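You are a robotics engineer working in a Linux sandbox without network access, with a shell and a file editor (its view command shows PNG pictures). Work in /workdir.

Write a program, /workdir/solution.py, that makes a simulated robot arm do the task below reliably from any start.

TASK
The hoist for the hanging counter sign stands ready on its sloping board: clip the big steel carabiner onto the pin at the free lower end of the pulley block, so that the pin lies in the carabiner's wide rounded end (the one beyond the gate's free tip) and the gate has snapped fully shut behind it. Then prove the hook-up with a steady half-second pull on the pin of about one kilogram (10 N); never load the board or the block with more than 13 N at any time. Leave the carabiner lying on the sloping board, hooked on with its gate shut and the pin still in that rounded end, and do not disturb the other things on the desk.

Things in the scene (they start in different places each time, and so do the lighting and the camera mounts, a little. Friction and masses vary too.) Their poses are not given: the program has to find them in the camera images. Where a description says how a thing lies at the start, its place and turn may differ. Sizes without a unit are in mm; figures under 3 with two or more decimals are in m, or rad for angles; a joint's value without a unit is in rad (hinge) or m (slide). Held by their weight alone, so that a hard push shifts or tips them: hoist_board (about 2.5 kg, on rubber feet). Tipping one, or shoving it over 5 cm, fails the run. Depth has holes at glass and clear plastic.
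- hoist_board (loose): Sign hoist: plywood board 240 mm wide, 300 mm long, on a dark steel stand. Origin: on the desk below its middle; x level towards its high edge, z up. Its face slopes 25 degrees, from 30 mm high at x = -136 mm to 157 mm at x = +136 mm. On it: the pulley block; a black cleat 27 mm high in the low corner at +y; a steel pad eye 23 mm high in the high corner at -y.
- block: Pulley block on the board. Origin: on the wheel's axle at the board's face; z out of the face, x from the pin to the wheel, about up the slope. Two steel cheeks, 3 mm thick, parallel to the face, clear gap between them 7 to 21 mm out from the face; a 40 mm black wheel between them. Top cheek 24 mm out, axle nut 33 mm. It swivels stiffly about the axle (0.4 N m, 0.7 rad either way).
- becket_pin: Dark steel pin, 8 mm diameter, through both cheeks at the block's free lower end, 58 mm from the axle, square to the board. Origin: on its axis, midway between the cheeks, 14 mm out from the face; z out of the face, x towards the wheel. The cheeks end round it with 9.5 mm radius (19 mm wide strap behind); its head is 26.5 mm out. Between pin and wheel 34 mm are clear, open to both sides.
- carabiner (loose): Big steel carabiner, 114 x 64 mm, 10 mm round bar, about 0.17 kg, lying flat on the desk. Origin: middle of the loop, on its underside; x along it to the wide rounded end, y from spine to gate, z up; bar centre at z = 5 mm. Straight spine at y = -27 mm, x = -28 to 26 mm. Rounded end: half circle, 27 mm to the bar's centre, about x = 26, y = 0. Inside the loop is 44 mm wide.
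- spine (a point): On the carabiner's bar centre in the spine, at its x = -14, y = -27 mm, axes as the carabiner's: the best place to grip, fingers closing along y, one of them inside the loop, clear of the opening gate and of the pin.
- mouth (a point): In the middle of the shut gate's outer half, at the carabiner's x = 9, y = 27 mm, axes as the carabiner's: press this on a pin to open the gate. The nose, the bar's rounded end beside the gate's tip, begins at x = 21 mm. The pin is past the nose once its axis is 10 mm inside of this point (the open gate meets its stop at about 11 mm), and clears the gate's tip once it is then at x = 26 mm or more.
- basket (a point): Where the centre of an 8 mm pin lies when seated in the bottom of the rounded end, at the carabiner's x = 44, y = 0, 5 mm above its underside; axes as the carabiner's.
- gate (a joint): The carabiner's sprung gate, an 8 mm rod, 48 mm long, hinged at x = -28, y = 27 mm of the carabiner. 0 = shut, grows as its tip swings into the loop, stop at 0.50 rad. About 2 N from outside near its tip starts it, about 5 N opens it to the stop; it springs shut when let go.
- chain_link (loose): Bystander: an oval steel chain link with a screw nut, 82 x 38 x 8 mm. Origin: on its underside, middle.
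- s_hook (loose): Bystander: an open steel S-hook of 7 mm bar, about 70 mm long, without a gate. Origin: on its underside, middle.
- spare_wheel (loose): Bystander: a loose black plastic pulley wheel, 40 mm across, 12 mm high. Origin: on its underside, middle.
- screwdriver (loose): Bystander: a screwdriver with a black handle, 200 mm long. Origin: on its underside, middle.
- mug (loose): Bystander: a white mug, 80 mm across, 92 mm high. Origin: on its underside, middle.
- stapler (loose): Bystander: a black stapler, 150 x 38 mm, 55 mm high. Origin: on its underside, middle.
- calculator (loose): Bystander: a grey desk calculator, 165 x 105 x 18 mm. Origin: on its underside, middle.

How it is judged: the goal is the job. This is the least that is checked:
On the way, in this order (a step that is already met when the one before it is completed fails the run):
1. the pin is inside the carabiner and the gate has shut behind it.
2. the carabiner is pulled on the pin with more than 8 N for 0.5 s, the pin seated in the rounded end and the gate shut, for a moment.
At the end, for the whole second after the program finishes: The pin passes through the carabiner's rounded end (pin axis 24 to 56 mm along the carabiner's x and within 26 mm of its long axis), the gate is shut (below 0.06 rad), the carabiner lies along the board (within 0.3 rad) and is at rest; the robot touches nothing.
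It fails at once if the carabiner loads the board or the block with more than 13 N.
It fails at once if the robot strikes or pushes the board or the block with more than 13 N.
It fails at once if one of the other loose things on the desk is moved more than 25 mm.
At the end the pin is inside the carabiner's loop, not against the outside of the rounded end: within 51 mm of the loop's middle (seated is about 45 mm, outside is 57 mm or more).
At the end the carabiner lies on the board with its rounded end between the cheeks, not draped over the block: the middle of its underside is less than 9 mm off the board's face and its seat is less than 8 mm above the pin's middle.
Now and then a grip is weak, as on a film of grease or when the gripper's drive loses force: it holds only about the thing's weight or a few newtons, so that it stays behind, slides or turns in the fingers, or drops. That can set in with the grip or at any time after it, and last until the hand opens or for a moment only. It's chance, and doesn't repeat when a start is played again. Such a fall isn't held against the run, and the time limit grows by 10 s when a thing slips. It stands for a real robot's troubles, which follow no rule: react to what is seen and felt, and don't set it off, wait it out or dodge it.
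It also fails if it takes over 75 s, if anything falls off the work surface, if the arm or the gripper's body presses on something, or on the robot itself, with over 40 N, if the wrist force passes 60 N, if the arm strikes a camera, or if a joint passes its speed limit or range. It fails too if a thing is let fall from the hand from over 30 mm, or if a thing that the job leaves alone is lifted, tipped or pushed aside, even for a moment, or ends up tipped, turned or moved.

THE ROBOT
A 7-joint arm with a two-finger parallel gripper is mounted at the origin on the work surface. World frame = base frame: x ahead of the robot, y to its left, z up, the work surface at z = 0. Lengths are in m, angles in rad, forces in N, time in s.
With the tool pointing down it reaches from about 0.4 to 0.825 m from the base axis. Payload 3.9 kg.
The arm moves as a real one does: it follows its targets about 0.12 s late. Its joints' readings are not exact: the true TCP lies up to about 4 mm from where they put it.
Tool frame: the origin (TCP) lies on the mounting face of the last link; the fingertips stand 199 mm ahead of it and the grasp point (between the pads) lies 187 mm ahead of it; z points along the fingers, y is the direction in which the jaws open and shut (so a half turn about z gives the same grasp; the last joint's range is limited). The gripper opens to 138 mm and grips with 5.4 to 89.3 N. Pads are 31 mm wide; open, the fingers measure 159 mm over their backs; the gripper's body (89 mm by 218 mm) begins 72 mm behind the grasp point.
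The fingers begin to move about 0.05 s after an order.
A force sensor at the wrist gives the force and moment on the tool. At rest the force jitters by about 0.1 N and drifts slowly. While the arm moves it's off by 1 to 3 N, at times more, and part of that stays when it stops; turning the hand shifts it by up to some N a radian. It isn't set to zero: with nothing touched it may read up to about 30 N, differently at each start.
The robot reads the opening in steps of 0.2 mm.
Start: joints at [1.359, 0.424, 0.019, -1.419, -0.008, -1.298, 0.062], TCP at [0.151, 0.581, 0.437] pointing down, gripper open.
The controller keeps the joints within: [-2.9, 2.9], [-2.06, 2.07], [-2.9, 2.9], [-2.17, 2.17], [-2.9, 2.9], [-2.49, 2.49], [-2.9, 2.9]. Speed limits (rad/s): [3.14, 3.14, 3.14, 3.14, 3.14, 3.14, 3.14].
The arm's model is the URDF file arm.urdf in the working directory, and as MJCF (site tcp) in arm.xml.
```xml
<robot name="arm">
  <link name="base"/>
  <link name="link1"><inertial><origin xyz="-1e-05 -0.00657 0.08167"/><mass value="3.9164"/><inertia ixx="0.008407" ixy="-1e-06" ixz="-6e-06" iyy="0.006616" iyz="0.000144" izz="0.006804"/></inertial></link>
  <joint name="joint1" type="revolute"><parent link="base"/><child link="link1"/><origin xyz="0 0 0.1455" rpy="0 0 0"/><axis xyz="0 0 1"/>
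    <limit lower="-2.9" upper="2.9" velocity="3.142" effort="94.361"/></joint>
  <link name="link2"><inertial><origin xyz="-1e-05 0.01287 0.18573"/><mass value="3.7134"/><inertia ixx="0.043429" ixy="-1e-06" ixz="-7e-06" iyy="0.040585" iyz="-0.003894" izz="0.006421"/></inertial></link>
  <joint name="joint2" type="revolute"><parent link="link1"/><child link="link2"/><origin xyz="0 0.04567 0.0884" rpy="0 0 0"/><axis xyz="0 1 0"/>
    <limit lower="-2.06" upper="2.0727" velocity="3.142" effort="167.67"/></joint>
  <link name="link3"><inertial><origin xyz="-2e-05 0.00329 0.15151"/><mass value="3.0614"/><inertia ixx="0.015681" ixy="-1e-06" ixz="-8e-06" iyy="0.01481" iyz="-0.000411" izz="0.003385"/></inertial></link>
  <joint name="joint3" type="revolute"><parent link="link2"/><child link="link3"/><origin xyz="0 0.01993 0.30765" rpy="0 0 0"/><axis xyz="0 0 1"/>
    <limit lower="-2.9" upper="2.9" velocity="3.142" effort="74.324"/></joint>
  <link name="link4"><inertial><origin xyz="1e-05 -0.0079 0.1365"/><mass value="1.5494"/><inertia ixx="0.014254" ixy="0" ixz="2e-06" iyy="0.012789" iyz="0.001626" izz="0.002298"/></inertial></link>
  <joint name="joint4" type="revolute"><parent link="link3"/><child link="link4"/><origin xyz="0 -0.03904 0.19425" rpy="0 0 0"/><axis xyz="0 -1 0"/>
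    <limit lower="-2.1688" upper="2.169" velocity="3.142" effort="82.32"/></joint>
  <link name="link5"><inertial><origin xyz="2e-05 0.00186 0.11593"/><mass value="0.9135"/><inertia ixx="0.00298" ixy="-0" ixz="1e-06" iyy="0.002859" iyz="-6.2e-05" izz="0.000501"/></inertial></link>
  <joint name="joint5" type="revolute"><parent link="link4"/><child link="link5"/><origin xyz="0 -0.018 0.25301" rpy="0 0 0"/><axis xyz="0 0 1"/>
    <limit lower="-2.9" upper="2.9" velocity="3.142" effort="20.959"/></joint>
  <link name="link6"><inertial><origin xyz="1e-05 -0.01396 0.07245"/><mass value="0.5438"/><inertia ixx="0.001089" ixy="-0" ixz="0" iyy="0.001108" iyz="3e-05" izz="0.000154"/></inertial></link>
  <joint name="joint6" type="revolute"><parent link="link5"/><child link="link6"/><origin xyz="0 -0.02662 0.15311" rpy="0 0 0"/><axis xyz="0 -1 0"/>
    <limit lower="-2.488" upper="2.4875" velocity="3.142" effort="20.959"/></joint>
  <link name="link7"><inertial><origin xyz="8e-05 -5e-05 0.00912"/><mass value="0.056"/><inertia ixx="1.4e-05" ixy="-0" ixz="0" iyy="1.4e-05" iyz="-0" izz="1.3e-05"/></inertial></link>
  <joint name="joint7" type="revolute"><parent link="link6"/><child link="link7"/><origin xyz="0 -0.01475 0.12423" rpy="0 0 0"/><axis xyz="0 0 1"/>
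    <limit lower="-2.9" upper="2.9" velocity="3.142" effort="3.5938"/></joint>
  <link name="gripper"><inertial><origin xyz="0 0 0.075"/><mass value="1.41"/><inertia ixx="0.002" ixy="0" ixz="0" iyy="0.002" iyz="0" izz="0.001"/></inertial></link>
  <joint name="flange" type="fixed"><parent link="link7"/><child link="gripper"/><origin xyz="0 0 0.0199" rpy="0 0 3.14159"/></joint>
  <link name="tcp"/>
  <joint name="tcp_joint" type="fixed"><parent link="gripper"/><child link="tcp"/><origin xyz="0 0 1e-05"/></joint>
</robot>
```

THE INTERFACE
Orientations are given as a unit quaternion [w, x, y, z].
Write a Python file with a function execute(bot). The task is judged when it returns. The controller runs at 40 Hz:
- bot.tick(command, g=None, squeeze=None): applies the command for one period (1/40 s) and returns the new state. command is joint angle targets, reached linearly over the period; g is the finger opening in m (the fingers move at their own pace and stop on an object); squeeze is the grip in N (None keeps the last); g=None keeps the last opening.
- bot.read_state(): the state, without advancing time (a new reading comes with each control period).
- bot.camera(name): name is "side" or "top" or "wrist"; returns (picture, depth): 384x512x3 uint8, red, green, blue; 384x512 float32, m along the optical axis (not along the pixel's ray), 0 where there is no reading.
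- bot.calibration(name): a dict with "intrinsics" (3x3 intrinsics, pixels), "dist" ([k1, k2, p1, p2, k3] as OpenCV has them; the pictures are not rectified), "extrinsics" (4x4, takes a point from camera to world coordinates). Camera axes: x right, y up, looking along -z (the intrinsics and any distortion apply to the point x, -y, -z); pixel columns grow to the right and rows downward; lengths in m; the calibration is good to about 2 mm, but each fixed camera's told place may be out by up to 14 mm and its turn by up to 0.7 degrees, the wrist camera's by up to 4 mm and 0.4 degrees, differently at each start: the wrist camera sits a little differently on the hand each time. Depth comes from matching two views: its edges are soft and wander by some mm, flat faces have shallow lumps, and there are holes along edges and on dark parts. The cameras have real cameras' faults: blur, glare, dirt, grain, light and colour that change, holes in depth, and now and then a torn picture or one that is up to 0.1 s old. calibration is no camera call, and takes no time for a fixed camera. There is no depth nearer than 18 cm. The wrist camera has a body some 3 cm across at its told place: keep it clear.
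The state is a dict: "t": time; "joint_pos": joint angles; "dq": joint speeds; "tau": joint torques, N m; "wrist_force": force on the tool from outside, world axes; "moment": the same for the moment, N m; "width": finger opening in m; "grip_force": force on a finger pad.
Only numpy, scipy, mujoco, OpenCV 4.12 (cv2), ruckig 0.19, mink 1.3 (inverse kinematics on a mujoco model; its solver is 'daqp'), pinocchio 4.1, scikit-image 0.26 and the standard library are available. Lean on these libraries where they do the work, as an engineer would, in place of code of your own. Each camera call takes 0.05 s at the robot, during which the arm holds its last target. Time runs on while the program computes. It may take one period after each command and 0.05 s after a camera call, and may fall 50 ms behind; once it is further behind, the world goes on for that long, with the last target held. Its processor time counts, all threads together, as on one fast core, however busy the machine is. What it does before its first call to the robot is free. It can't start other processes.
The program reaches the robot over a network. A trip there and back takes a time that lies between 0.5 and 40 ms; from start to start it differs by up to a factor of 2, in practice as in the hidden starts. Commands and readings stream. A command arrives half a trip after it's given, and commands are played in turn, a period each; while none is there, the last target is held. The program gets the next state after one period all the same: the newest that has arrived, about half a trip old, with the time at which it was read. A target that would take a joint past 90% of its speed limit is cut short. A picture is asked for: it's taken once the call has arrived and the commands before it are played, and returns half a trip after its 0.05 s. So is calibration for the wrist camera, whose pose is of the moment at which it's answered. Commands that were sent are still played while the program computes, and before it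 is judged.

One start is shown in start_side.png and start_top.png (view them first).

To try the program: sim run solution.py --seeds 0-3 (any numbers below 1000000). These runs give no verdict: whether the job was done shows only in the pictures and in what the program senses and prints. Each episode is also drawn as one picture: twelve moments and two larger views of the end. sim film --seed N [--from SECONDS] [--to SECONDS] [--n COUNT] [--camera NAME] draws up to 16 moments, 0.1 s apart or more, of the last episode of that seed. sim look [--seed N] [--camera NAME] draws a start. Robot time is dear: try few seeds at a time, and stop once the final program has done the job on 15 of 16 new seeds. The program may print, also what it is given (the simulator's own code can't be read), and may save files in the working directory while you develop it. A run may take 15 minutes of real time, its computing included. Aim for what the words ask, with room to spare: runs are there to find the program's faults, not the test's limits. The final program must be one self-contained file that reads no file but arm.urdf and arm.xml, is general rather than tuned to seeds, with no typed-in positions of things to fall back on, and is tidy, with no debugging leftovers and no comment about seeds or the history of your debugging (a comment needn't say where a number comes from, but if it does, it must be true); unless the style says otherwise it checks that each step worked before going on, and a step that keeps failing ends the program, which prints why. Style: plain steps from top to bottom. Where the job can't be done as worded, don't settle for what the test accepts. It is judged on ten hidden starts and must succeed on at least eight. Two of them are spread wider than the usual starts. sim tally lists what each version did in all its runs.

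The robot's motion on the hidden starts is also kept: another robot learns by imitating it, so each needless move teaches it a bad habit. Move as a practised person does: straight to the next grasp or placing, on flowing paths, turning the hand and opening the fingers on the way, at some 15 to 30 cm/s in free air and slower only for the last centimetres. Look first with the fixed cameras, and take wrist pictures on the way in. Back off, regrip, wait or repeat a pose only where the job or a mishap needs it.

View /workdir/start_side.png

View /workdir/start_top.png

```bash
cd /workdir; ls -la; cat arm.xml; sim --help; sim run --help; nproc; python -V
```

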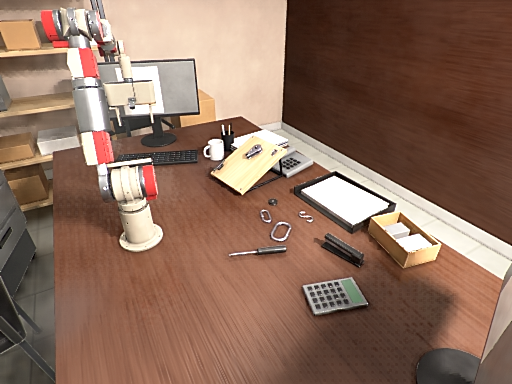

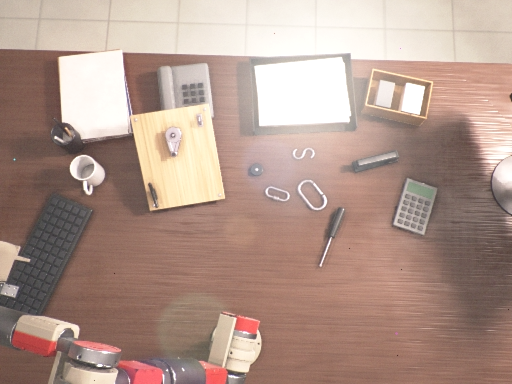

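```text
total 576
drwxr-xr-x  3 agent agent   4096 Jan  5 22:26 .
drwxr-xr-x 23 root  root    4096 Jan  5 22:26 ..
-rw-r--r--  1 agent agent   3473 Jan  1  1970 arm.urdf
-rw-r--r--  1 agent agent   2414 Jan  1  1970 arm.xml
drwxr-xr-x  2 agent agent   4096 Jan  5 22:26 pics
-rw-r--r--  1 agent agent 288154 Jan  1  1970 start_side.png
-rw-r--r--  1 agent agent 276235 Jan  1  1970 start_top.png
<mujoco model="arm">
  <compiler angle="radian" eulerseq="XYZ"/>
  <worldbody>
    <body name="link1" pos="0 0 0.1455" euler="0 0 0">
      <joint name="joint1" axis="0 0 1" range="-2.9 2.9" armature="0.532"/>
      <inertial pos="-1e-05 -0.00657 0.08167" mass="3.9164" fullinertia="0.008407 0.006616 0.006804 -1e-06 -6e-06 0.000144"/>
      <body name="link2" pos="0 0.04567 0.0884" euler="0 0 0">
        <joint name="joint2" axis="0 1 0" range="-2.06 2.0727" armature="0.952"/>
        <inertial pos="-1e-05 0.01287 0.18573" mass="3.7134" fullinertia="0.043429 0.040585 0.006421 -1e-06 -7e-06 -0.003894"/>
        <body name="link3" pos="0 0.01993 0.30765" euler="0 0 0">
          <joint name="joint3" axis="0 0 1" range="-2.9 2.9" armature="0.232"/>
          <inertial pos="-2e-05 0.00329 0.15151" mass="3.0614" fullinertia="0.015681 0.01481 0.003385 -1e-06 -8e-06 -0.000411"/>
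          <body name="link4" pos="0 -0.03904 0.19425" euler="0 0 0">
            <joint name="joint4" axis="0 -1 0" range="-2.1688 2.169" armature="0.246"/>
            <inertial pos="1e-05 -0.0079 0.1365" mass="1.5494" fullinertia="0.014254 0.012789 0.002298 0 2e-06 0.001626"/>
            <body name="link5" pos="0 -0.018 0.25301" euler="0 0 0">
              <joint name="joint5" axis="0 0 1" range="-2.9 2.9" armature="0.0391"/>
              <inertial pos="2e-05 0.00186 0.11593" mass="0.9135" fullinertia="0.00298 0.002859 0.000501 -0 1e-06 -6.2e-05"/>
              <body name="link6" pos="0 -0.02662 0.15311" euler="0 0 0">
                <joint name="joint6" axis="0 -1 0" range="-2.488 2.4875" armature="0.0385"/>
                <inertial pos="1e-05 -0.01396 0.07245" mass="0.5438" fullinertia="0.001089 0.001108 0.000154 -0 0 3e-05"/>
                <body name="link7" pos="0 -0.01475 0.12423" euler="0 0 0">
                  <joint name="joint7" axis="0 0 1" range="-2.9 2.9" armature="0.00528"/>
                  <inertial pos="8e-05 -5e-05 0.00912" mass="0.056" fullinertia="1.4e-05 1.4e-05 1.3e-05 -0 0 -0"/>
                  <body name="gripper" pos="0 0 0.0199" euler="0 0 3.14159">
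                    <inertial pos="0 0 0.075" mass="1.41" diaginertia="0.002 0.002 0.001"/>
                    <site name="tcp" pos="0 0 1e-05"/>
                  </body>
                </body>
              </body>
            </body>
          </body>
        </body>
      </body>
    </body>
  </worldbody>
</mujoco>usage: sim [-h] {run,look,film,tally} ...

positional arguments:
  {run,look,film,tally}

options:
  -h, --help            show this help message and exit
usage: sim run [-h] [--seeds SEEDS] [--film] program

positional arguments:
  program

options:
  -h, --help     show this help message and exit
  --seeds SEEDS
  --film
4
Python 3.13.15
```

```bash
cd /workdir; sim look --help; sim film --help; mkdir -p d; cat > cap.py <<'E'
import numpy as np, pickle, time, os
def execute(bot):
    o={}
    o['s']=bot.read_state()
    for n in ('top','side','wrist'):
        o[n]=bot.camera(n)+(bot.calibration(n),) if isinstance(bot.camera(n),tuple) else None
    np.set_printoptions(precision=4,suppress=True)
    print(o['s'])
    for n in ('top','side','wrist'): print(n,o[n][2])
    print(os.getcwd(), [x for x in dir(bot) if x[0]!='_'])
    pickle.dump(o,open('/workdir/d/cap_%d.pkl'%int(abs(o['top'][2]['extrinsics'][0][3])*1e6),'wb'))
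E
sim run cap.py --seeds 0-1; ls d pics
```

```text
usage: sim look [-h] [--seed SEED] [--camera CAMERA]

options:
  -h, --help       show this help message and exit
  --seed SEED
  --camera CAMERA
usage: sim film [-h] [--seed SEED] [--from START] [--to STOP] [--n N]
                [--camera CAMERA]

options:
  -h, --help       show this help message and exit
  --seed SEED
  --from START
  --to STOP
  --n N
  --camera CAMERA
seed 0: ran (1.64 s)
  peaks (forces smoothed over 0.04 s; joint_speed as a share of its limit): {'wrist_N': 0.62, 'joint_speed': 0.01}
  printed:
    {'t': 0.0, 'joint_pos': array([ 1.3586,  0.4338,  0.0261, -1.4204, -0.0035, -1.2957,  0.0595]), 'dq': array([-0.001 , -0.0121, -0.0025,  0.0098, -0.0026,  0.0074,  0.0005]), 'tau': array([ -0.0399, -28.2512,  -0.9382,  20.3867,  -0.8468,  -0.107 ,
             0.0492]), 'wrist_force': array([  5.6271,  11.0048, -18.4451]), 'moment': array([ 0.2829, -0.3519, -0.126 ]), 'grip_force': 0.0, 'width': 0.137538}
    top {'intrinsics': array([[486.8267,   0.    , 260.5133],
           [  0.    , 486.8267, 204.3   ],
           [  0.    ,   0.    ,   1.    ]]), 'dist': array([-0.0007,  0.    ,  0.    ,  0.    ,  0.    ]), 'extrinsics': array([[-0.0279,  0.98  , -0.1972,  0.1509],
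           [-0.9996, -0.0279,  0.0027, -0.0633],
           [-0.0028,  0.1972,  0.9804,  1.5316],
           [ 0.    ,  0.    ,  0.    ,  1.    ]])}
    side {'intrinsics': array([[314.064,   0.   , 254.132],
           [  0.   , 313.624, 191.652],
           [  0.   ,   0.   ,   1.   ]]), 'dist': array([-0.0553,  0.0612, -0.0003,  0.0012, -0.0208]), 'extrinsics': array([[ 0.8852,  0.2472, -0.394 , -0.0539],
           [-0.4651,  0.4726, -0.7485, -0.9923],
           [ 0.0012,  0.8459,  0.5334,  0.7538],
           [ 0.    ,  0.    ,  0.    ,  1.    ]])}
    wrist {'intrinsics': array([[309.88 ,   0.   , 263.3  ],
           [  0.   , 309.456, 194.42 ],
           [  0.   ,   0.   ,   1.   ]]), 'dist': array([-0.0568,  0.0683, -0.0002,  0.0008, -0.0218]), 'extrinsics': array([[ 0.9697,  0.2318,  0.0766,  0.1781],
           [-0.244 ,  0.9308,  0.2721,  0.6604],
           [-0.0082, -0.2826,  0.9592,  0.4101],
           [ 0.    ,  0.    ,  0.    ,  1.    ]])}
    /workdir ['Unreachable', 'calibration', 'camera', 'read_state', 'tick']
seed 1: ran (1.63 s)
  peaks (forces smoothed over 0.04 s; joint_speed as a share of its limit): {'wrist_N': 0.62, 'joint_speed': 0.01}
  printed:
    {'t': 0.0, 'joint_pos': array([ 1.3586,  0.4338,  0.0261, -1.4205, -0.0035, -1.2957,  0.0594]), 'dq': array([-0.0009, -0.0117, -0.0006,  0.0106, -0.0025,  0.0066,  0.0008]), 'tau': array([ -0.0343, -28.2092,  -0.9181,  20.4366,  -0.8095,  -0.0909,
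             0.0485]), 'wrist_force': array([  1.6912, -10.356 ,  -4.7527]), 'moment': array([-0.1176,  0.0218, -0.1089]), 'grip_force': 0.0, 'width': 0.137538}
    top {'intrinsics': array([[486.8267,   0.    , 260.5133],
           [  0.    , 486.8267, 204.3   ],
           [  0.    ,   0.    ,   1.    ]]), 'dist': array([-0.0007,  0.    ,  0.    ,  0.    ,  0.    ]), 'extrinsics': array([[-0.0363,  0.9783, -0.2039,  0.1235],
           [-0.9992, -0.0385, -0.0069, -0.0497],
           [-0.0146,  0.2035,  0.979 ,  1.5463],
           [ 0.    ,  0.    ,  0.    ,  1.    ]])}
    side {'intrinsics': array([[314.064,   0.   , 254.132],
           [  0.   , 313.624, 191.652],
           [  0.   ,   0.   ,   1.   ]]), 'dist': array([-0.0553,  0.0612, -0.0003,  0.0012, -0.0208]), 'extrinsics': array([[ 0.8743,  0.283 , -0.3943, -0.0541],
           [-0.4847,  0.4674, -0.7393, -0.9789],
           [-0.0249,  0.8375,  0.5458,  0.7692],
           [ 0.    ,  0.    ,  0.    ,  1.    ]])}
    wrist {'intrinsics': array([[309.88 ,   0.   , 263.3  ],
           [  0.   , 309.456, 194.42 ],
           [  0.   ,   0.   ,   1.   ]]), 'dist': array([-0.0568,  0.0683, -0.0002,  0.0008, -0.0218]), 'extrinsics': array([[ 0.9697,  0.2318,  0.0766,  0.1781],
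           [-0.244 ,  0.9308,  0.272 ,  0.6604],
           [-0.0082, -0.2825,  0.9592,  0.4102],
           [ 0.    ,  0.    ,  0.    ,  1.    ]])}
    /workdir ['Unreachable', 'calibration', 'camera', 'read_state', 'tick']
2 run
d:
cap_123515.pkl
cap_150915.pkl

pics:
```

```bash
cd /workdir; for s in 1 2 3 4 5 6 7 8 9; do sim look --seed $s --camera top; done; ls pics; sim tally
```

```text
picture: /workdir/pics/look_1.png
picture: /workdir/pics/look_2.png
picture: /workdir/pics/look_3.png
picture: /workdir/pics/look_4.png
picture: /workdir/pics/look_5.png
picture: /workdir/pics/look_6.png
picture: /workdir/pics/look_7.png
picture: /workdir/pics/look_8.png
picture: /workdir/pics/look_9.png
look_1.png
look_2.png
look_3.png
look_4.png
look_5.png
look_6.png
look_7.png
look_8.png
look_9.png
version 1, cap.py: 2 runs, on seeds 0-1; peak wrist force 1 N, highest fall 0 mm, largest shift of a thing to be left alone 0 mm
The program as it stands hasn't run.
```

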